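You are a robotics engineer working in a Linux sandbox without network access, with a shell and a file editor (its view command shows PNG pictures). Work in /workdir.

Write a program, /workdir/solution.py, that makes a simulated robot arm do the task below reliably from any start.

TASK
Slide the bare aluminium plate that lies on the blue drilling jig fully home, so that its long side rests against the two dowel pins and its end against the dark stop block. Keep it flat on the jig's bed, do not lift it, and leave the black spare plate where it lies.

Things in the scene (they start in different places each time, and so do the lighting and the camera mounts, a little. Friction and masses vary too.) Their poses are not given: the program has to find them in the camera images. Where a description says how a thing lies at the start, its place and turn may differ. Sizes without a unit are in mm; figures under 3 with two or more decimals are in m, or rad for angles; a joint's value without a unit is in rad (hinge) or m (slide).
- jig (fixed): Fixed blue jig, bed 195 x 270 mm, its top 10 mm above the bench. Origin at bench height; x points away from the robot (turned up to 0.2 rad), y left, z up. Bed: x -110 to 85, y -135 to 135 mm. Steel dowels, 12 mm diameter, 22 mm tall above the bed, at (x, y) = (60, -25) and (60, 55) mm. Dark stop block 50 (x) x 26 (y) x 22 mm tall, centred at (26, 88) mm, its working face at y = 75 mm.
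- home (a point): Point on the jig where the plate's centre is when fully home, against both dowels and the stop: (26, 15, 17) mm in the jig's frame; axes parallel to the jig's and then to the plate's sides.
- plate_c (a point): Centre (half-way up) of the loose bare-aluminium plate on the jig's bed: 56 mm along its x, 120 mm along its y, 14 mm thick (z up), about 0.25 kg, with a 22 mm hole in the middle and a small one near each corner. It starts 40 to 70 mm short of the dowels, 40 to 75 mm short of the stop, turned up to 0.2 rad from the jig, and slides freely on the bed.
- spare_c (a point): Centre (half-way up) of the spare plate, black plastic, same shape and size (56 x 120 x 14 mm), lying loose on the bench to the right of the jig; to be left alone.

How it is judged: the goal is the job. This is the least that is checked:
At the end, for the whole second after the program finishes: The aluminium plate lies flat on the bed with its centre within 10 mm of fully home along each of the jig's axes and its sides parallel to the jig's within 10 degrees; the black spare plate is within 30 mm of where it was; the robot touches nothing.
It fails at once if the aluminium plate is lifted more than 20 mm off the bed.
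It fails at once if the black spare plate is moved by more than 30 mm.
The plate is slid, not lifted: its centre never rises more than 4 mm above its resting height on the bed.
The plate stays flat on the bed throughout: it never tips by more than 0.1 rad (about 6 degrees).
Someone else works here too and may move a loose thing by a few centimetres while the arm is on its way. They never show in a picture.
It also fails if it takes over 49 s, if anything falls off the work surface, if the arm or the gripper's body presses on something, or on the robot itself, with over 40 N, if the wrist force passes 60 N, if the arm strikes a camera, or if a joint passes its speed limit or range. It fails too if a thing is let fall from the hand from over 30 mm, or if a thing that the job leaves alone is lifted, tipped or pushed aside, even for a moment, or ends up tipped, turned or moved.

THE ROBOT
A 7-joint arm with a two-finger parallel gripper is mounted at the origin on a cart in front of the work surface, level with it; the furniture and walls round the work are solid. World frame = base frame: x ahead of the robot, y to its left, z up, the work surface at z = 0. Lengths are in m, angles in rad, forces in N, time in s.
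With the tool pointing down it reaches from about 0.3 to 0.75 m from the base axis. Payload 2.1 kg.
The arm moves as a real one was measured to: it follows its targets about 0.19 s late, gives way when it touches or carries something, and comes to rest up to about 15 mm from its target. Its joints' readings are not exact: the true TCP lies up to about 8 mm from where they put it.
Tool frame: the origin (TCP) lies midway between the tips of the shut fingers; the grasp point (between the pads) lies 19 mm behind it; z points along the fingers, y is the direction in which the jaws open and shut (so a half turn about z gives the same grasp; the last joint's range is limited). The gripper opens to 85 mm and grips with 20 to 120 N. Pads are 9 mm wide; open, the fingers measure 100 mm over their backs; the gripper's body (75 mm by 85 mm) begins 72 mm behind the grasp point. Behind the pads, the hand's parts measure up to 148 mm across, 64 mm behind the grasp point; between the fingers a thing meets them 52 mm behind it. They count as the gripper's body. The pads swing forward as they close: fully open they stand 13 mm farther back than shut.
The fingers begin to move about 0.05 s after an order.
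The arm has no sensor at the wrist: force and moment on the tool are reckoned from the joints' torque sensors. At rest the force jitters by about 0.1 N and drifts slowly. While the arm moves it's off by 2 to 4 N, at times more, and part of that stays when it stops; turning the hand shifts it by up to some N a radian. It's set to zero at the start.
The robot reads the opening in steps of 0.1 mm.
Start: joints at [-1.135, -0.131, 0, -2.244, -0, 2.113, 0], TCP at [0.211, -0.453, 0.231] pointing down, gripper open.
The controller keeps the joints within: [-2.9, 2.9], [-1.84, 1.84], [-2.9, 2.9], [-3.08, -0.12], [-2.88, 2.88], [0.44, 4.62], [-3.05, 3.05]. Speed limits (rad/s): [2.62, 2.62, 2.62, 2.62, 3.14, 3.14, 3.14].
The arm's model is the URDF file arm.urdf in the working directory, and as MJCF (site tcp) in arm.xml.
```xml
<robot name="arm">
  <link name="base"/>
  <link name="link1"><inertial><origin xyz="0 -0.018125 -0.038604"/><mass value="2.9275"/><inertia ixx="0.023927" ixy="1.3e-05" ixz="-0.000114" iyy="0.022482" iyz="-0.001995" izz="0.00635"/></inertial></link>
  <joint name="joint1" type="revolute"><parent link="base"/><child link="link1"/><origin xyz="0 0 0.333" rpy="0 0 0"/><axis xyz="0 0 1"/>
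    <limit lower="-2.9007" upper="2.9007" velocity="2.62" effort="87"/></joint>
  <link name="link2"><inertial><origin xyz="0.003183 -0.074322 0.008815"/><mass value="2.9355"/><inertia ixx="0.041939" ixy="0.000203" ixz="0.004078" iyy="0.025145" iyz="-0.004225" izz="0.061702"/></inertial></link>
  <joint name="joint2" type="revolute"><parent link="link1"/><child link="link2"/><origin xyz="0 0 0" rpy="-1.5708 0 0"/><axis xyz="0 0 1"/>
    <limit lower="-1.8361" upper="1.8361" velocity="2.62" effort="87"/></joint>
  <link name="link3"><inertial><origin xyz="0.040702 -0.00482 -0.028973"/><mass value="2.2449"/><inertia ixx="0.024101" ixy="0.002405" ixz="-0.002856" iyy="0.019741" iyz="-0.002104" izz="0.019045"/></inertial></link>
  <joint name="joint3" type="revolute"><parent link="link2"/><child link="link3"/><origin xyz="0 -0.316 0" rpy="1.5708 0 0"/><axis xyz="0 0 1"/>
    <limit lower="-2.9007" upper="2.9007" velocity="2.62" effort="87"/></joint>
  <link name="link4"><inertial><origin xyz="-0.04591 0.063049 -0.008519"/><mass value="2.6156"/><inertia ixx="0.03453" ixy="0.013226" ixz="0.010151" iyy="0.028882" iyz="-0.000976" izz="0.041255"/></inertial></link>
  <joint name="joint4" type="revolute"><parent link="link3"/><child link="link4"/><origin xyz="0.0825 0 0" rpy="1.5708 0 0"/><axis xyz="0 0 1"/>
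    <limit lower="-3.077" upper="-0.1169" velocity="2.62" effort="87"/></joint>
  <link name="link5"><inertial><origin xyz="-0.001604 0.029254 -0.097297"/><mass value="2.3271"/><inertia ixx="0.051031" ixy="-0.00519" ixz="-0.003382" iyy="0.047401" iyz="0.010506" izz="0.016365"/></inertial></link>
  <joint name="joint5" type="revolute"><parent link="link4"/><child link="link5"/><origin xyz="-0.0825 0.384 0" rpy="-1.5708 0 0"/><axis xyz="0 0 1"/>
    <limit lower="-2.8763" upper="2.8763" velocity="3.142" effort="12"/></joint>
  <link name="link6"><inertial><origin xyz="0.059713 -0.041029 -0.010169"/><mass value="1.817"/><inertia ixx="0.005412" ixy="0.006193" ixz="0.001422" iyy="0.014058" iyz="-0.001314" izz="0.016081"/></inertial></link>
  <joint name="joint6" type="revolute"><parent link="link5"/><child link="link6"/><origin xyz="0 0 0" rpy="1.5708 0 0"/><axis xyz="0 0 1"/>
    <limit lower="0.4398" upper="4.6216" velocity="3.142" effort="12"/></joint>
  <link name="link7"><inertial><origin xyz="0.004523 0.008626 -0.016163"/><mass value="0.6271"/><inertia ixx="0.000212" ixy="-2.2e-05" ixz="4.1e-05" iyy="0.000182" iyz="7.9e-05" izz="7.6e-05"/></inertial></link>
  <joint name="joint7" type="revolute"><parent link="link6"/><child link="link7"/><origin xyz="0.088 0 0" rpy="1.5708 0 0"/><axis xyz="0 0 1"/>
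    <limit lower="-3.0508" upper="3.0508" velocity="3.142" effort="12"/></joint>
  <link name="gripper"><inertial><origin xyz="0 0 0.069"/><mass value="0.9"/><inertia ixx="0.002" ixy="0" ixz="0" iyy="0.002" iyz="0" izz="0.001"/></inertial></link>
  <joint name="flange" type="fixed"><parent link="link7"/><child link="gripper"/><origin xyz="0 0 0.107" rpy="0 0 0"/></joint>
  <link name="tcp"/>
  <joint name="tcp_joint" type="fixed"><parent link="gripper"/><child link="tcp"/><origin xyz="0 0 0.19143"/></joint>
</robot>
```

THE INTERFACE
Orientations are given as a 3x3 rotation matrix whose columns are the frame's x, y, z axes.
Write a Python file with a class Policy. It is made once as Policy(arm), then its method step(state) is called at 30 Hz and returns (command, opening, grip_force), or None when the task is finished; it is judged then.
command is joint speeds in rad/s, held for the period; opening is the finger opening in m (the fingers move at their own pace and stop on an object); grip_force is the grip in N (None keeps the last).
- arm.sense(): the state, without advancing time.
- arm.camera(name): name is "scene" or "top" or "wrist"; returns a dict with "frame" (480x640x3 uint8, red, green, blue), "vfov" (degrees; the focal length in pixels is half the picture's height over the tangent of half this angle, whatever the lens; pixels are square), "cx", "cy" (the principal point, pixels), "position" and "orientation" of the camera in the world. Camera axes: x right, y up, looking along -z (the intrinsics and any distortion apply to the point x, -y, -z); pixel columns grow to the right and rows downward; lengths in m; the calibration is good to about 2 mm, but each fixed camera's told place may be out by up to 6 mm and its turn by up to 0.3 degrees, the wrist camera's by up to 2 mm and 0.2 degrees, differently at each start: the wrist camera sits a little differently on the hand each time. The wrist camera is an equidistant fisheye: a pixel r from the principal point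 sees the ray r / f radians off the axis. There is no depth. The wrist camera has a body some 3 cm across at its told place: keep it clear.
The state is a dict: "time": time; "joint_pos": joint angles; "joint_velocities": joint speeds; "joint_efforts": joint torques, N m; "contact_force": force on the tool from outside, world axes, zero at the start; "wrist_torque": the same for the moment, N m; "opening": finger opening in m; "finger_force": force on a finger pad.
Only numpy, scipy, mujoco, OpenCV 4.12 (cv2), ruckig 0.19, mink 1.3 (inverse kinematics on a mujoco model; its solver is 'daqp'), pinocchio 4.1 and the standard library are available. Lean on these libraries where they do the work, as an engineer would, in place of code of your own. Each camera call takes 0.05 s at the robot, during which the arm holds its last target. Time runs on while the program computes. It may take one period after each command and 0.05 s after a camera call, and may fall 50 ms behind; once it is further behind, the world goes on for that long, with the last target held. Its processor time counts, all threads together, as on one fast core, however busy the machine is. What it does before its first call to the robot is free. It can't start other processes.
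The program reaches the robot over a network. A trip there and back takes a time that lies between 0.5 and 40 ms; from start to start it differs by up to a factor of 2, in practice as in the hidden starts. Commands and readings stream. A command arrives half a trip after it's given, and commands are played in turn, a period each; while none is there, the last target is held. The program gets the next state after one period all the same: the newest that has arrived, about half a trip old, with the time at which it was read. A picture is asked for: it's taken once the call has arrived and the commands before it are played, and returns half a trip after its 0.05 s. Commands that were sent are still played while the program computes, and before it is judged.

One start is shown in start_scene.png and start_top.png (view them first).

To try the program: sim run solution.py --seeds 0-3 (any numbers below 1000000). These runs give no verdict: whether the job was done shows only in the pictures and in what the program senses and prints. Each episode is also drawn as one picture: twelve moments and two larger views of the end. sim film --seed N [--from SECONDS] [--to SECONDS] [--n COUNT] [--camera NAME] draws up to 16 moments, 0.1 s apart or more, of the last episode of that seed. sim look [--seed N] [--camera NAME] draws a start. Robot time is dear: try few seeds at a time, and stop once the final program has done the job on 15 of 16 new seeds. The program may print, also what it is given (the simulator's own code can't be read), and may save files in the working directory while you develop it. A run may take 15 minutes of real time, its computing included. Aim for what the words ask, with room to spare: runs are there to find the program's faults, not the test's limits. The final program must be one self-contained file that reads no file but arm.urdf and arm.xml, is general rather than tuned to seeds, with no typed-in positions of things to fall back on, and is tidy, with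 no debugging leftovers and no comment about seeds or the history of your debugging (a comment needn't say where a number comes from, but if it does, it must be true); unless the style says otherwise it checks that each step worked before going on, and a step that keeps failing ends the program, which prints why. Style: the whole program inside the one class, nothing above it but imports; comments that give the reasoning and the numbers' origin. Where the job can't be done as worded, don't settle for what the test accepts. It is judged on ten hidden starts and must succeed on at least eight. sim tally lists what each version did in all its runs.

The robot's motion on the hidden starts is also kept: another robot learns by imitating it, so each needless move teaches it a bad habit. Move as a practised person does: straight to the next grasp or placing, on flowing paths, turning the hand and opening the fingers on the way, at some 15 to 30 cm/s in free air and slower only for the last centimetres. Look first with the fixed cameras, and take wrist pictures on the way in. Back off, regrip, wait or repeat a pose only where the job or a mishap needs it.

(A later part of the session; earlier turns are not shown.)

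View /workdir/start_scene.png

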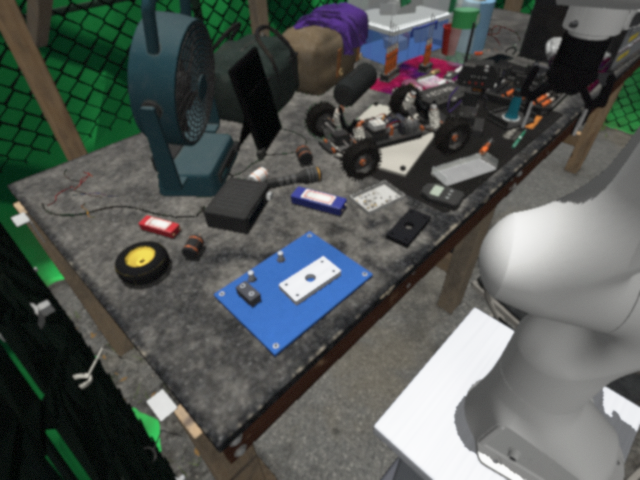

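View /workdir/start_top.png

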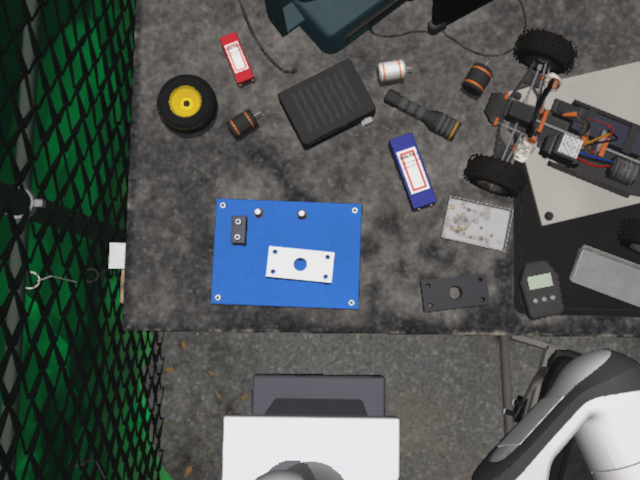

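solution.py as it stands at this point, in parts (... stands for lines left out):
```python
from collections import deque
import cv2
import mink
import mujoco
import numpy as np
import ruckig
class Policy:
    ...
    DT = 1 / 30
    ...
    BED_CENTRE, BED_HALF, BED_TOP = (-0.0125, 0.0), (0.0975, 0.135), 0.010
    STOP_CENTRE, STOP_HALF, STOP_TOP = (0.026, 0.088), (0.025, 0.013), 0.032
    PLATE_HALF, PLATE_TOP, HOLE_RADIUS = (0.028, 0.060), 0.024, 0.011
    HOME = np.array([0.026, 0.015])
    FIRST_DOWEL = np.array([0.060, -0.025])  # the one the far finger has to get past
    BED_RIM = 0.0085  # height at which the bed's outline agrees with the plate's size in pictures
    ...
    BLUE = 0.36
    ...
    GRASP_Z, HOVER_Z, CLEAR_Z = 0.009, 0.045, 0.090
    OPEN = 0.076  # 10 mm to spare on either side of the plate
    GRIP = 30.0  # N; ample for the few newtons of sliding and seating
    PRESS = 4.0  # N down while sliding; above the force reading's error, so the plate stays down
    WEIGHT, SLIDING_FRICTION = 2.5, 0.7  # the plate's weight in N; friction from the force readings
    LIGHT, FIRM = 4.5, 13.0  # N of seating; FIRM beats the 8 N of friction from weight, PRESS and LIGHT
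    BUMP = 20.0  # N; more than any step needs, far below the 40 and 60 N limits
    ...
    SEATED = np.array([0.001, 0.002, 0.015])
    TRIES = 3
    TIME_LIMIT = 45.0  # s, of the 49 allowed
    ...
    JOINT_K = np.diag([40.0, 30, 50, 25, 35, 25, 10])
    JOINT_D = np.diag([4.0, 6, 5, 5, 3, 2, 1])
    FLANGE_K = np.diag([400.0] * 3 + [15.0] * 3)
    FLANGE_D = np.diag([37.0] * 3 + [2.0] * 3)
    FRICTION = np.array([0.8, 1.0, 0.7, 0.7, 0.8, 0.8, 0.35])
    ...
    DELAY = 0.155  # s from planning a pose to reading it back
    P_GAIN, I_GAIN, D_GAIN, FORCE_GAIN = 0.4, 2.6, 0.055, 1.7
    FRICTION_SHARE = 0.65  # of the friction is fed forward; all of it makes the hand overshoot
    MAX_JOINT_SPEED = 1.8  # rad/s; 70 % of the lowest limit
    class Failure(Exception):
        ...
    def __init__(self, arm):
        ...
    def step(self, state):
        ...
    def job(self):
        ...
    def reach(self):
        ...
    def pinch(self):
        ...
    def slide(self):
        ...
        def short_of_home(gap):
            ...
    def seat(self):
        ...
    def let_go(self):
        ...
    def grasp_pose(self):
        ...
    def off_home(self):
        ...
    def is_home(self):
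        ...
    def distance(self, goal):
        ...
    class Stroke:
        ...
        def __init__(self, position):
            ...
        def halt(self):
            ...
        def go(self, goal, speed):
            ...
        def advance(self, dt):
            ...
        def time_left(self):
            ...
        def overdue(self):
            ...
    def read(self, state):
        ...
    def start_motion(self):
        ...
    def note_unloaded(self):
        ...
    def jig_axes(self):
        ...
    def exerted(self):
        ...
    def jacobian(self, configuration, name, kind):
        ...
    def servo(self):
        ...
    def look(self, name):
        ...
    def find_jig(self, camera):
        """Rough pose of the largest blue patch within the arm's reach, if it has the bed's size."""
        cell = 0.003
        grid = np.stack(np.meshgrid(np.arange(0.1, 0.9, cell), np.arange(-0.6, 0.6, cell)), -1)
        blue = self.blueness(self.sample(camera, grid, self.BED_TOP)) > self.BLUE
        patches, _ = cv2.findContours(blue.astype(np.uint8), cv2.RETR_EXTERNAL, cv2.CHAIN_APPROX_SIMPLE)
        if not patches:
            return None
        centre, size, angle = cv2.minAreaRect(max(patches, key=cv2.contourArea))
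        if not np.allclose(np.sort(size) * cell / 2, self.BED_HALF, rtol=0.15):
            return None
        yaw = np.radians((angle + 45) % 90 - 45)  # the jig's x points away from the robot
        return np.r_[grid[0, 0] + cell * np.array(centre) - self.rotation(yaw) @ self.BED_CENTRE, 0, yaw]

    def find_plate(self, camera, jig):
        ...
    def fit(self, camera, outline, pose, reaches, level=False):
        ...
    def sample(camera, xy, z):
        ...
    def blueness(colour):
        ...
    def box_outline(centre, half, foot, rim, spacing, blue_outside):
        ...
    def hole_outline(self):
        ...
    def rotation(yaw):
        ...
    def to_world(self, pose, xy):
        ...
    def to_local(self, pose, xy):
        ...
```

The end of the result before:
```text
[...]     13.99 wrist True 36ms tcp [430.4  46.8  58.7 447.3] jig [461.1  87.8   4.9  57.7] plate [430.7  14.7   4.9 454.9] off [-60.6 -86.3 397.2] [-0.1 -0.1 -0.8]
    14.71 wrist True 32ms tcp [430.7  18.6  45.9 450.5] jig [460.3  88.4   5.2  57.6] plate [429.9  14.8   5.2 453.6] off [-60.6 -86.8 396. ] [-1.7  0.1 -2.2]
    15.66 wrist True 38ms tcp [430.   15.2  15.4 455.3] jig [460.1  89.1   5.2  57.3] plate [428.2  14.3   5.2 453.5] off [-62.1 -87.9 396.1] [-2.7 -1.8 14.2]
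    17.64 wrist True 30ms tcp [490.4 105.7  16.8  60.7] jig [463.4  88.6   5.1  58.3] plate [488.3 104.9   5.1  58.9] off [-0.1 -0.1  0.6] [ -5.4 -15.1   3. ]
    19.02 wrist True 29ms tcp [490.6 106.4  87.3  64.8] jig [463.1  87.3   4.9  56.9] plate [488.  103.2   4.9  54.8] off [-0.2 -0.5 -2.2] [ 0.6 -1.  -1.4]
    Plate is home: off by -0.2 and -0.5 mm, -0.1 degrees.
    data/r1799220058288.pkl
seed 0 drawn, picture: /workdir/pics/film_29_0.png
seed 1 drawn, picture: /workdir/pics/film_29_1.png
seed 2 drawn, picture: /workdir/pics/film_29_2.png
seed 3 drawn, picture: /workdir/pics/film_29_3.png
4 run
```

```bash
cd /workdir; sed -i 's/        cell = 0.003$/        cell = 0.005/' solution.py; cat > hard2.py <<'E'


Logged=Policy
class Policy(Logged):
    n=3
    def look(s,n):
        ok=super().look(n)
        if s.n>0: s.n-=1; s.plate[:2]+=(.028,0) if s.jig[0]<.48 else (.004,-.032)
        return ok
E
cat solution.py tail.py hard2.py > dev2.py; sim run dev2.py --seeds 0-1 | cut -c1-200; cat solution.py
```

```text
seed 0: ran (11.34 s)
  peaks (forces smoothed over 0.04 s; joint_speed as a share of its limit): {'wrist_N': 16.22, 'joint_speed': 0.32}
  printed:
    0.00 top True 38ms tcp [ 211.4 -453.7  232.1  436. ] jig [ 467.8   46.3    0.  -197.2] plate [ 443.3   22.4    0.  -109.4] off [-45.3 -43.3  87.8] [0. 0. 0.]
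    2.22 wrist True 38ms tcp [454.4  -6.1 110.8 -70.6] jig [ 464.7   42.8    4.3 -169.1] plate [440.6  18.6   4.3 -77.5] off [-45.7 -43.   91.5] [ 2.1 -0.4 -1.1]
    3.03 wrist True 49ms tcp [470.1  28.1  58.3 -76. ] jig [ 466.5   43.8    4.4 -166.9] plate [442.2  19.3   4.4 -75.4] off [-45.9 -43.2  91.5] [ 4.  -1.1 -1.1]
    5.05 wrist True 30ms tcp [470.9  30.9  87.2 -71.8] jig [ 466.    43.9    4.9 -168.9] plate [442.   19.5   4.9 -76.4] off [-45.5 -43.1  92.4] [ 2.3 -1.3 -2. ]
    Try failed: a finger landed on something.
    5.97 wrist True 37ms tcp [442.2  19.6  59.6 -77.7] jig [ 466.1   45.     4.7 -167.6] plate [441.8  20.6   4.7 -76.3] off [-45.9 -43.2  91.3] [ 3.4 -1.8 -0.3]
    6.98 wrist True 33ms tcp [442.1  20.9  15.3 -76.4] jig [ 466.1   45.6    4.7 -167. ] plate [440.7  21.3   4.7 -74.4] off [-47.1 -43.2  92.6] [-1.2 -0.1 15.3]
    8.63 wrist True 41ms tcp [ 497.1   54.7   16.6 -169.4] jig [ 467.6   44.5    4.9 -166.6] plate [ 495.5   54.7    4.9 -166.5] off [-0.2 -0.3  0.1] [ -5.4 -14.3   3.7]
    9.99 wrist True 33ms tcp [ 497.9   55.4   87.4 -166.2] jig [ 467.2   43.2    4.5 -168.9] plate [ 494.9   53.     4.5 -170.6] off [-0.3 -0.6 -1.7] [ 3.6 -3.1  0.8]
    Plate is home: off by -0.3 and -0.6 mm, -0.1 degrees.
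    data/r1799220135522.pkl
seed 1: ran (11.59 s)
  peaks (forces smoothed over 0.04 s; joint_speed as a share of its limit): {'wrist_N': 15.81, 'joint_speed': 0.28}
  printed:
    0.00 top True 47ms tcp [ 211.4 -453.7  232.1  436. ] jig [490.4  44.9   0.  180.2] plate [464.6  -5.5   0.  143.7] off [-60.5 -60.  -36.4] [0. 0. 0.]
    1.95 wrist True 41ms tcp [447.1 -77.5 118.  166.7] jig [492.2  35.7   5.3 204.4] plate [467.1 -16.    5.3 167.2] off [-61.1 -60.5 -37.3] [0.1 0.7 0.6]
    2.80 wrist True 33ms tcp [471.8 -50.5  58.4 169.2] jig [492.8  36.5   5.3 204.8] plate [467.9 -15.4   5.3 168.6] off [-60.9 -60.7 -36.2] [-1.3  1.1 -0.9]
    3.78 wrist True 28ms tcp [474.2 -47.8  16.5 166. ] jig [493.4  36.8   5.1 207.2] plate [466.1 -14.8   5.1 141.3] off [-63.4 -59.9 -65.9] [-3.3  0.9 13.8]
    5.20 wrist True 29ms tcp [474.8 -45.8  87.1 168.1] jig [493.1  36.7   5.3 204.1] plate [466.4 -15.2   5.3 134.8] off [-62.7 -60.4 -69.3] [-0.7  0.2  0.2]
    Try failed: the plate is held so far from its middle that a finger would meet a dowel.
    6.09 wrist True 32ms tcp [466.3 -16.2  59.  135.4] jig [494.1  36.4   4.6 205.1] plate [467.2 -14.9   4.6 134.9] off [-62.7 -59.7 -70.2] [-1.2  0.4  0.4]
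    7.08 wrist True 29ms tcp [469.3 -15.4  15.8 134. ] jig [493.8  37.8   4.9 205.6] plate [465.7 -14.4   4.9 135.1] off [-64.2 -60.4 -70.5] [-3.4 -0.9 14.4]
    8.86 wrist True 35ms tcp [521.9  55.7  16.9 202.1] jig [496.1  35.9   4.5 205.9] plate [518.3  55.4   4.5 205.7] off [-0.2 -0.5 -0.2] [ -4.7 -15.    4.8]
    10.24 wrist True 39ms tcp [522.2  56.7  87.3 204. ] jig [496.1  34.8   4.3 204.5] plate [518.3  54.    4.3 202.6] off [-0.4 -0.7 -1.9] [ 0.3 -0.5  0.1]
    Plate is home: off by -0.4 and -0.7 mm, -0.1 degrees.
    data/r1799220137522.pkl
seed 0 drawn, picture: /workdir/pics/film_31_0.png
seed 1 drawn, picture: /workdir/pics/film_31_1.png
2 run
from collections import deque

import cv2
import mink
import mujoco
import numpy as np
import ruckig


class Policy:
    """Pinch the plate across its width, slide it into the jig's corner, seat it, let go.

    Pinching squares the plate to the hand, so one stroke both turns and moves it. The far finger
    ends up in the 68 mm gap between the dowels. A light press keeps the plate on the bed.

    Poses are arrays (x, y, z, yaw). The z of the jig's and the plate's pose is the bench height as
    the cameras see it: it takes up the height error of the arm's joint readings.
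    """

    DT = 1 / 30

    # Geometry from the task's description, in m, in the jig's frame.
    BED_CENTRE, BED_HALF, BED_TOP = (-0.0125, 0.0), (0.0975, 0.135), 0.010
    STOP_CENTRE, STOP_HALF, STOP_TOP = (0.026, 0.088), (0.025, 0.013), 0.032
    PLATE_HALF, PLATE_TOP, HOLE_RADIUS = (0.028, 0.060), 0.024, 0.011
    HOME = np.array([0.026, 0.015])
    FIRST_DOWEL = np.array([0.060, -0.025])  # the one the far finger has to get past

    BED_RIM = 0.0085  # height at which the bed's outline agrees with the plate's size in pictures

    # (B - R) / B is 0.5 to 0.7 on the bed, lit or shaded, and below 0.2 on metal and bench.
    BLUE = 0.36

    # TCP heights. On a 56 mm plate the tips stand about 4 mm behind the TCP, so at GRASP_Z they
    # clear the bed by 3 mm or a little more and hold about 10 mm of the plate's side. HOVER_Z clears
    # the dowels (32 mm) by more than the readings' 8 mm error; CLEAR_Z shows the whole plate.
    GRASP_Z, HOVER_Z, CLEAR_Z = 0.009, 0.045, 0.090
    OPEN = 0.076  # 10 mm to spare on either side of the plate
    GRIP = 30.0  # N; ample for the few newtons of sliding and seating
    PRESS = 4.0  # N down while sliding; above the force reading's error, so the plate stays down
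    WEIGHT, SLIDING_FRICTION = 2.5, 0.7  # the plate's weight in N; friction from the force readings
    LIGHT, FIRM = 4.5, 13.0  # N of seating; FIRM beats the 8 N of friction from weight, PRESS and LIGHT
    BUMP = 20.0  # N; more than any step needs, far below the 40 and 60 N limits
    # Largest x, y and turn off home. For a plate in contact the camera reads up to 0.5 and 1.1 mm.
    SEATED = np.array([0.001, 0.002, 0.015])
    TRIES = 3
    TIME_LIMIT = 45.0  # s, of the 49 allowed

    # The arm's servo acts as springs and dampers in the joints and at the flange, against dry
    # joint friction. Round values that agree with the torques logged in free moves.
    JOINT_K = np.diag([40.0, 30, 50, 25, 35, 25, 10])
    JOINT_D = np.diag([4.0, 6, 5, 5, 3, 2, 1])
    FLANGE_K = np.diag([400.0] * 3 + [15.0] * 3)
    FLANGE_D = np.diag([37.0] * 3 + [2.0] * 3)
    FRICTION = np.array([0.8, 1.0, 0.7, 0.7, 0.8, 0.8, 0.35])
    # Tuned on a model of that servo, fitted to the same logs. The gains are modest because of the delay.
    DELAY = 0.155  # s from planning a pose to reading it back
    P_GAIN, I_GAIN, D_GAIN, FORCE_GAIN = 0.4, 2.6, 0.055, 1.7
    FRICTION_SHARE = 0.65  # of the friction is fed forward; all of it makes the hand overshoot
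    MAX_JOINT_SPEED = 1.8  # rad/s; 70 % of the lowest limit

    class Failure(Exception):
        """A step went wrong in a way that another try will not mend."""

    def __init__(self, arm):
        self.arm = arm
        cv2.setNumThreads(1)  # the time of all threads counts
        self.model = mujoco.MjModel.from_xml_path("arm.xml")
        self.planned = mink.Configuration(self.model)
        self.measured = mink.Configuration(self.model)
        self.tcp_task = mink.FrameTask("tcp", "site", position_cost=1.0, orientation_cost=0.5)
        self.posture_task = mink.PostureTask(self.model, cost=0.01, gain=0.02)
        self.limits = [mink.ConfigurationLimit(self.model)]

        self.jig_outline = np.vstack([
            self.box_outline(self.BED_CENTRE, self.BED_HALF, 0.0, self.BED_RIM, 0.008, False),
            self.box_outline(self.STOP_CENTRE, self.STOP_HALF, self.BED_TOP, self.STOP_TOP, 0.003, True)])
        self.plate_outline = np.vstack([
            self.box_outline((0, 0), self.PLATE_HALF, self.BED_TOP, self.PLATE_TOP, 0.003, True),
            self.hole_outline()])
        self.jig = self.plate = None

        self.opening = self.OPEN
        self.wanted = np.full(3, np.nan)  # force to exert along the jig's axes; NaN: follow the plan
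        self.script = None

    # ------------------------------------------------------------------ the job

    def step(self, state):
        self.read(state)
        try:
            if self.script is None:
                self.start_motion()
                self.script = self.job()
            if state["time"] > self.TIME_LIMIT:
                raise self.Failure("out of time")
            next(self.script)
        except StopIteration:
            return None
        except self.Failure as reason:
            print(f"Stopped: {reason}.")
            return None
        return self.servo(), self.opening, self.GRIP

    def job(self):
        """The steps in order. Each yield hands one period to the arm."""
        if not any(self.look("top") for _ in range(self.TRIES)):
            raise self.Failure("the top camera does not show the jig with the plate on it")
        for _ in range(self.TRIES):
            for action in (self.reach, self.pinch, self.slide, self.seat):
                fault = yield from action()
                if fault:
                    break
            yield from self.let_go()
            if not self.look("wrist"):
                fault = fault or "the plate cannot be seen for the last check"
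            elif self.is_home():
                x, y, turn = self.off_home()
                print(f"Plate is home: off by {x * 1e3:.1f} and {y * 1e3:.1f} mm, {np.degrees(turn):.1f} degrees.")
                return
            fault = fault or "the plate is not home after letting go"
            print(f"Try failed: {fault}.")
        raise self.Failure(f"{self.TRIES} tries failed, the last because {fault}")

    def reach(self):
        """One arc to the plate: the hand sinks as it travels and comes in from straight above."""
        goal = self.grasp_pose()
        self.across.go(goal[[0, 1, 3]], speed=0.27)
        # The slow sinking keeps the hand high over the clutter and leaves a drop for the end.
        drop = abs(self.pose[2] - self.HOVER_Z)
        self.upward.go([self.HOVER_Z], speed=max(0.05, drop / (self.across.time_left() + 0.35)))

        # The first wrist picture removes the top camera's error while there is room to steer.
        if self.distance(goal) > 0.05:
            while self.distance(goal) > 0.05:
                yield
            if self.look("wrist"):
                goal = self.grasp_pose()
                self.across.go(goal[[0, 1, 3]], speed=0.27)

        # The second is taken as late as possible, in case someone has moved the plate.
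        for _ in range(2 * self.TRIES):
            yield
            while self.distance(goal) > 0.005 or self.pose[2] > self.HOVER_Z + 0.015:
                yield
            if self.look("wrist"):
                goal = self.grasp_pose()
                self.across.go(goal[[0, 1, 3]], speed=0.15)
                if self.distance(goal) < 0.007 and abs(goal[3] - self.pose[3]) < 0.1:
                    break
        else:
            return "the wrist camera finds no plate between the fingers"

        self.upward.go([goal[2]], speed=0.07)
        self.note_unloaded()
        while self.pose[2] > goal[2] + 0.002:
            if -self.exerted()[2] > self.BUMP / 2 or self.upward.overdue():
                return "a finger landed on something"
            yield
        return None

    def pinch(self):
        """Close on the plate, and check by the opening that it is held across its width."""
        self.note_unloaded()
        self.opening = 0.04
        deadline = self.time + 1.5
        while self.state["finger_force"] < self.GRIP / 3 and self.time < deadline:
            yield
        if abs(self.state["opening"] - 2 * self.PLATE_HALF[0]) > 0.004:
            return "the fingers did not close on the plate's sides"
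        self.wanted[2] = -self.PRESS
        self.upward.go(self.pose[2:3], speed=0.05)
        if not self.look("wrist"):
            return "the plate cannot be seen in the hand"
        if abs(self.to_local(self.plate, self.pose[:2])[1]) > 0.022:
            return "the plate is held so far from its middle that a finger would meet a dowel"
        return None

    def slide(self):
        """One stroke that squares the plate and lays its long side on the dowels, just short of the stop."""
        in_hand = self.to_local(self.plate, self.pose[:2])
        turn = self.pose[3] - self.plate[3]

        def short_of_home(gap):
            plate = np.r_[self.to_world(self.jig, self.HOME - gap), 0, self.jig[3]]
            return np.r_[self.to_world(plate, in_hand), self.jig[3] + turn]

        # Gaps to dowels and stop. The far finger, 8 mm thick, is past the first dowel at `past`.
        # Aiming 2 mm into the dowels makes up for the give in the arm.
        start, end = -self.off_home()[:2], np.array([-0.002, 0.005])
        past = np.array([0.011, self.HOME[1] + in_hand[1] - self.FIRST_DOWEL[1] - 0.013])
        route = [end]
        if start[1] > past[1] and np.interp(past[1], (end[1], start[1]), (end[0], start[0])) < past[0]:
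            # The plate lies so near the dowels that a straight line would catch the finger.
            route = [(max(start[0], 0.02), start[1]), (0.016, past[1]), end]
        for gap in route:
            self.across.go(short_of_home(gap), speed=0.09)
            while self.across.time_left() > 0.3:
                if np.linalg.norm(self.exerted()) > self.BUMP:
                    return "the plate caught on something"
                yield
        # Run along the dowels, aiming 1 mm into the stop, and lean on them as the plate arrives.
        self.across.go(short_of_home((end[0], -0.001)), speed=0.03)
        while self.across.time_left() > 0.05:
            if self.across.time_left() < 0.35:
                self.wanted[0] = self.LIGHT
            yield
        return None

    def seat(self):
        """Press home, and check by force and by picture.

        With friction near 0.7, equal pushes wedge the plate on whichever face it meets first. So it
        is pushed firmly on the dowels and lightly on the stop, and then the other way round.
        """
        for _ in range(self.TRIES):
            for firm in (0, 1):
                self.wanted[firm], self.wanted[1 - firm] = self.FIRM, self.LIGHT
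                earliest, latest = self.time + 1.5 * self.DELAY, self.time + 1.0
                while self.time < earliest or (
                        self.time < latest and (self.exerted()[firm] < 0.8 * self.FIRM or self.speed > 0.005)):
                    if np.linalg.norm(self.exerted()) > 1.5 * self.BUMP:
                        return "the seating force ran too high"
                    yield
            if not self.look("wrist"):
                return "the seated plate cannot be seen"
            if self.is_home():
                return None
        return "the plate does not seat"

    def let_go(self):
        """Take the load off the arm, open, and rise straight up."""
        self.wanted[:] = np.nan
        self.trim = self.unloaded_trim.copy()
        self.across.halt()
        self.upward.halt()
        self.across.go(self.pose[[0, 1, 3]], speed=0.05)
        relaxed = self.time + self.DELAY
        while self.time < relaxed:
            yield
        self.opening = self.OPEN
< truncated lines 274-324 >
...request.synchronization = ruckig.Synchronization.Phase
            move = ruckig.Trajectory(size)
            ruckig.Ruckig(size).calculate(request, move)
            self.moves.append((self.clock, move))
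            self.goal, self.end = np.array(goal), max(self.end, self.clock + move.duration)

        def advance(self, dt):
            self.clock += dt
            total = np.zeros((3, len(self.origin)))
            for start, move in self.moves:
                total += move.at_time(min(self.clock - start, move.duration))
            self.position, self.acceleration = self.origin + total[0], total[2]

        def time_left(self):
            return self.end - self.clock

        def overdue(self):
            return self.time_left() < -1.5

    def read(self, state):
        """Hand pose from the joints. Yaw is the heading of the jaws' axis, which is the plate's x."""
        self.state, self.time = state, state["time"]
        self.force = np.array(state["contact_force"])
        self.measured.update(state["joint_pos"])
        tcp = self.measured.get_transform_frame_to_world("tcp", "site")
        jaws = -tcp.rotation().as_matrix()[:, 1]
        self.pose = np.r_[tcp.translation(), np.arctan2(jaws[1], jaws[0])]
        self.speed = np.linalg.norm(self.jacobian(self.measured, "tcp", "site")[:3] @ state["joint_velocities"])

    def start_motion(self):
        joints = np.array(self.state["joint_pos"])
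        self.planned.update(joints)
        self.posture_task.set_target(joints * (0, 1, 0, 1, 0, 1, 0))  # elbow upright
        self.across, self.upward = self.Stroke(self.pose[[0, 1, 3]]), self.Stroke(self.pose[2:3])
        self.target, self.trim, self.error = joints.copy(), np.zeros(7), np.zeros(7)
        self.push = np.zeros(3)
        self.note_unloaded()
        self.history = deque([np.r_[self.time, joints]], maxlen=12)

    def note_unloaded(self):
        """Keep the force reading and the servo's trim of a hand that touches nothing."""
        self.unloaded, self.unloaded_trim = self.force, self.trim.copy()

    def jig_axes(self):
        return cv2.Rodrigues(np.array([0, 0, self.jig[3]]))[0]

    def exerted(self):
        """Force that the hand exerts along the jig's axes, counted from the last unloaded reading."""
        return (self.unloaded - self.force) @ self.jig_axes()

    def jacobian(self, configuration, name, kind):
        """Frame Jacobian in world axes."""
        turn = configuration.get_transform_frame_to_world(name, kind).rotation().as_matrix()
        return np.kron(np.eye(2), turn) @ configuration.get_frame_jacobian(name, kind)

    def servo(self):
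        """Joint speeds that make the soft, lagging arm follow the strokes with the tool upright."""
        # The strokes keep to the clock, so the hand does not falter when a picture is taken.
        dt = np.clip(self.time - self.history[-1][0], self.DT, 4 * self.DT) if len(self.history) > 1 else self.DT
        self.across.advance(dt)
        self.upward.advance(dt)
        x, y, yaw = self.across.position
        # Tool down, the wrist camera on the stop's side, where it sees the corner being approached.
        turn = mink.SO3.from_z_radians(yaw - np.pi / 2) @ mink.SO3.from_x_radians(np.pi)
        self.tcp_task.set_target(mink.SE3.from_rotation_and_translation(turn, np.r_[x, y, self.upward.position]))
        speed = mink.solve_ik(self.planned, [self.tcp_task, self.posture_task], dt, "daqp", limits=self.limits)
        self.planned.integrate_inplace(speed, dt)
        self.history.append(np.r_[self.time, self.planned.q])

        # Feedforward: lead the plan by the spring stretch that damping, friction and press take.
        flange = self.jacobian(self.planned, "gripper", "body")
        tcp = self.jacobian(self.planned, "tcp", "site")
        stiffness = self.JOINT_K + flange.T @ self.FLANGE_K @ flange
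        damping = self.JOINT_D + flange.T @ self.FLANGE_D @ flange
        acceleration = np.linalg.pinv(tcp) @ np.r_[self.across.acceleration[:2], self.upward.acceleration, 0, 0, 0]
        inertia = np.zeros(7)
        mujoco.mj_forward(self.model, self.planned.data)
        mujoco.mj_mulM(self.model, self.planned.data, inertia, acceleration)
        sliding = np.tanh((speed + 0.04 * acceleration) / 0.02)  # direction, 0.04 s ahead
        torque = inertia + damping @ speed + self.FRICTION_SHARE * self.FRICTION * sliding

        # Along an axis where a force is wanted, the push is steered by the force reading;
        # along the others it fades away.
        forced = ~np.isnan(self.wanted)
        along = self.jig_axes().T @ tcp[:3]
        pushed = self.push + self.FORCE_GAIN * self.DT * (self.wanted - self.exerted())
        self.push = np.clip(np.where(forced, pushed, 0), -self.BUMP / 2, self.BUMP / 2)
        # While the plate is pressed on something, the hand also has to overcome its friction.
        drag = self.SLIDING_FRICTION * (np.nansum(np.abs(self.wanted)) + self.WEIGHT * forced[2])
        travel = ~forced * (along @ (speed + 0.04 * acceleration))
        drag = drag * travel / np.hypot(np.linalg.norm(travel), 0.005)
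        torque += np.where(forced, self.wanted + self.push, drag) @ along

        # All other directions get feedback on where the arm should have been when it was read.
        past = np.array(self.history)
        expected = [np.interp(self.time - self.DELAY, past[:, 0], joint) for joint in past.T[1:]]
        error = expected - self.state["joint_pos"]
        error -= np.linalg.pinv(tcp)[:, :3] @ self.jig_axes() @ (forced * (along @ error))
        self.trim = np.clip(self.trim + self.I_GAIN * self.DT * error, -0.05, 0.05)
        feedback = self.P_GAIN * error + self.D_GAIN * (error - self.error) / dt + self.trim
        self.error = error

        goal = self.planned.q + np.linalg.solve(stiffness, torque) + feedback
        # Close only half of any jump each period, to keep the command smooth.
        command = 0.5 * speed + 0.5 * (goal - self.target) / self.DT
        command /= max(1.0, np.abs(command).max() / self.MAX_JOINT_SPEED)
        self.target += command * self.DT
        return command

    # ------------------------------------------------------------------ vision

    def look(self, name):
        """Take a picture and update the jig's and the plate's pose. False if either is not seen."""
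        camera = dict(self.arm.camera(name), fisheye=name == "wrist")
        camera["frame"] = np.float32(camera["frame"])
        # The top camera and the joint readings may disagree by 20 mm, hence the wide first search.
        jig = self.jig if camera["fisheye"] else self.find_jig(camera)
        if jig is not None:
            jig = self.fit(camera, self.jig_outline, jig, (0.024, 0.012))
        if jig is not None:
            jig = self.fit(camera, self.jig_outline, jig, (0.008, 0.004), level=camera["fisheye"])
        if jig is None:
            return False
        plate = self.fit(camera, self.plate_outline, self.find_plate(camera, jig), (0.008, 0.003))
        if plate is None:
            return False
        self.jig, self.plate = jig, plate
        return True

    def find_jig(self, camera):
        """Rough pose of the largest blue patch within the arm's reach, if it has the bed's size."""
        cell = 0.005
        grid = np.stack(np.meshgrid(np.arange(0.1, 0.9, cell), np.arange(-0.6, 0.6, cell)), -1)
        blue = self.blueness(self.sample(camera, grid, self.BED_TOP)) > self.BLUE
        patches, _ = cv2.findContours(blue.astype(np.uint8), cv2.RETR_EXTERNAL, cv2.CHAIN_APPROX_SIMPLE)
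        if not patches:
            return None
        centre, size, angle = cv2.minAreaRect(max(patches, key=cv2.contourArea))
        if not np.allclose(np.sort(size) * cell / 2, self.BED_HALF, rtol=0.15):
            return None
        yaw = np.radians((angle + 45) % 90 - 45)  # the jig's x points away from the robot
        return np.r_[grid[0, 0] + cell * np.array(centre) - self.rotation(yaw) @ self.BED_CENTRE, 0, yaw]

    def find_plate(self, camera, jig):
        """Rough pose of the plate: the plate-sized box on the bed with most metal and a blue middle."""
        cell, half = 0.003, 0.18
        steps = np.arange(-half, half + cell / 2, cell)
        grid = np.stack(np.meshgrid(steps, steps), -1)
        colour = self.sample(camera, self.to_world(jig, grid), jig[2] + self.PLATE_TOP)
        on_bed = np.all(np.abs(grid - self.BED_CENTRE) < self.BED_HALF, -1)
        blue = self.blueness(colour) > self.BLUE
        metal = on_bed & ~blue & (colour[..., 1] > 45)  # the black gripper counts for nothing
        on_stop = np.all(np.abs(grid - self.STOP_CENTRE) < self.STOP_HALF, -1)
        votes = np.where(blue | on_stop, -1, metal).astype(np.float32)
        box = tuple(int(2 * side / cell) | 1 for side in self.PLATE_HALF)
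        # The bed seen through the hole settles the lengthwise place when the ends are hidden.
        hole = 0.15 * cv2.blur(blue.astype(np.float32), (5, 5))
        candidates = []
        for angle in np.arange(-0.7, 0.71, 0.07):
            spin = cv2.getRotationMatrix2D((half / cell, half / cell), np.degrees(angle), 1)
            scores = cv2.blur(cv2.warpAffine(votes, spin, votes.shape), box) + cv2.warpAffine(hole, spin, hole.shape)
            _, score, _, where = cv2.minMaxLoc(scores)
            candidates.append((score, angle, where))
        _, angle, where = max(candidates)
        return np.r_[self.to_world(jig, self.rotation(angle) @ steps[list(where)]), jig[2], jig[3] + angle]

    def fit(self, camera, outline, pose, reaches, level=False):
        """Refine a pose on the edges against the blue, searching less far on each pass.

        The outline against the blue is immune to shadows. With `level`, the fit also finds the
        height, and tilts the camera about the TCP, as the joint readings misjudge both.
        Returns None if too little of the outline fits.
        """
        point, normal, foot, rim, blue_outside = outline[:, :2], outline[:, 2:4], *outline.T[4:]
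        to_blue = normal * np.where(blue_outside, 1, -1)[:, None]
        free = [0, 1, 2, 3, 4, 5] if level else [0, 1, 3]
        # A weak pull towards no change steadies whatever the visible edges leave open, mostly tilt.
        pull = np.diag([0.1, 0.1, 0.05, 0.001, 0.02, 0.02])[np.ix_(free, free)]
        tcp = self.pose[:3]
        for reach in reaches:
            # A wall that faces the camera ends at its foot, any other at its rim.
            eye = np.asarray(camera["position"])
            facing = np.sum((self.to_local(pose, eye[:2]) - point) * normal, 1) > 0
            height = pose[2] + np.where(facing, foot, rim)
            steps = np.linspace(-reach, reach, 33)
            lines = self.to_world(pose, point[:, None] + steps[:, None] * to_blue[:, None])
            blue = self.blueness(self.sample(camera, lines, height[:, None])) - self.BLUE
            crossing = (blue[:, :-1] < 0) & (blue[:, 1:] >= 0)
            found = np.flatnonzero(crossing.any(1))
            if len(found) < 0.2 * len(outline):
                return None
            k = np.where(crossing, np.abs(steps[:-1]), np.inf)[found].argmin(1)
            share = blue[found, k] / (blue[found, k] - blue[found, k + 1])
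            edge = np.c_[lines[found, k] + share[:, None] * (lines[found, k + 1] - lines[found, k]), height[found]]

            # How far each edge lies from its wall, and how that changes with x, y, z, yaw and tilt.
            misfit = np.sum((self.to_local(pose, edge[:, :2]) - point[found]) * normal[found], 1)
            outward = normal[found] @ self.rotation(pose[3]).T
            sight = np.c_[outward, np.sum((edge - eye)[:, :2] * outward, 1) / (eye - edge)[:, 2]]
            slope = np.c_[-sight, -np.cross(edge - pose[:3], np.c_[outward, 0 * misfit])[:, 2],
                          np.cross(edge - tcp, sight)[:, :2]][:, free]
            # Cauchy weights shed edges that belong to fingers, screws and dowels.
            change, left = np.zeros(6), misfit
            for scale in reach / np.array([2, 4, 8, 8, 8]):
                weighted = slope.T / (1 + (left / scale) ** 2)
                change[free] = np.linalg.solve(weighted @ slope + pull, -weighted @ misfit)
                left = misfit + slope @ change[free]
            pose = pose + change[:4]
            tilt = cv2.Rodrigues(np.r_[change[4:], 0])[0]
            camera.update(position=tcp + tilt @ (eye - tcp), orientation=tilt @ camera["orientation"])
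        good = np.abs(left) < reach / 2
        # Both directions must be pinned down by edges that agree.
        if good.sum() < 0.2 * len(outline) or np.abs(normal[found][good]).sum(0).min() < 6:
            return None
        return pose

    @staticmethod
    def sample(camera, xy, z):
        """Colours that the camera sees at a 2-D array of world points; NaN outside the picture."""
        points = np.dstack([xy, np.broadcast_to(z, xy.shape[:2])])
        right, up, back = np.moveaxis((points - camera["position"]) @ camera["orientation"], -1, 0)
        focal = camera["frame"].shape[0] / 2 / np.tan(np.radians(camera["vfov"]) / 2)
        if camera["fisheye"]:
            off_axis = np.hypot(right, up) + 1e-12
            scale = focal * np.arctan2(off_axis, -back) / off_axis
        else:
            scale = focal / -back
        column, row = np.float32(camera["cx"] + scale * right), np.float32(camera["cy"] - scale * up)
        return cv2.remap(camera["frame"], column, row, cv2.INTER_LINEAR, borderValue=(np.nan,) * 3)

    @staticmethod
    def blueness(colour):
        return (colour[..., 2] - colour[..., 0]) / (colour[..., 2] + 10)  # + 10 quiets black pixels

    @staticmethod
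    def box_outline(centre, half, foot, rim, spacing, blue_outside):
        """Rows of (x, y, wall normal x, y, foot height, rim height, blue outside) round a box."""
        rows = []
        for normal in np.array([(1, 0), (-1, 0), (0, 1), (0, -1)]):
            along = np.abs(normal[::-1])
            length = along @ half - 0.003  # the corners themselves are ambiguous
            for s in np.linspace(-length, length, int(2 * length / spacing) + 1):
                rows.append([*(centre + normal * half + s * along), *normal, foot, rim, blue_outside])
        return np.array(rows)

    def hole_outline(self):
        """The same for the plate's hole, which fixes its y when stop and hand hide its ends."""
        angles = np.linspace(0, 2 * np.pi, 32, endpoint=False)
        return np.array([[*(self.HOLE_RADIUS * out), *-out, self.BED_TOP, self.PLATE_TOP, True]
                         for out in np.c_[np.cos(angles), np.sin(angles)]])

    @staticmethod
    def rotation(yaw):
        return np.array([[np.cos(yaw), -np.sin(yaw)], [np.sin(yaw), np.cos(yaw)]])

    def to_world(self, pose, xy):
        return np.asarray(xy) @ self.rotation(pose[3]).T + pose[:2]

    def to_local(self, pose, xy):
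        return (np.asarray(xy) - pose[:2]) @ self.rotation(pose[3])
```

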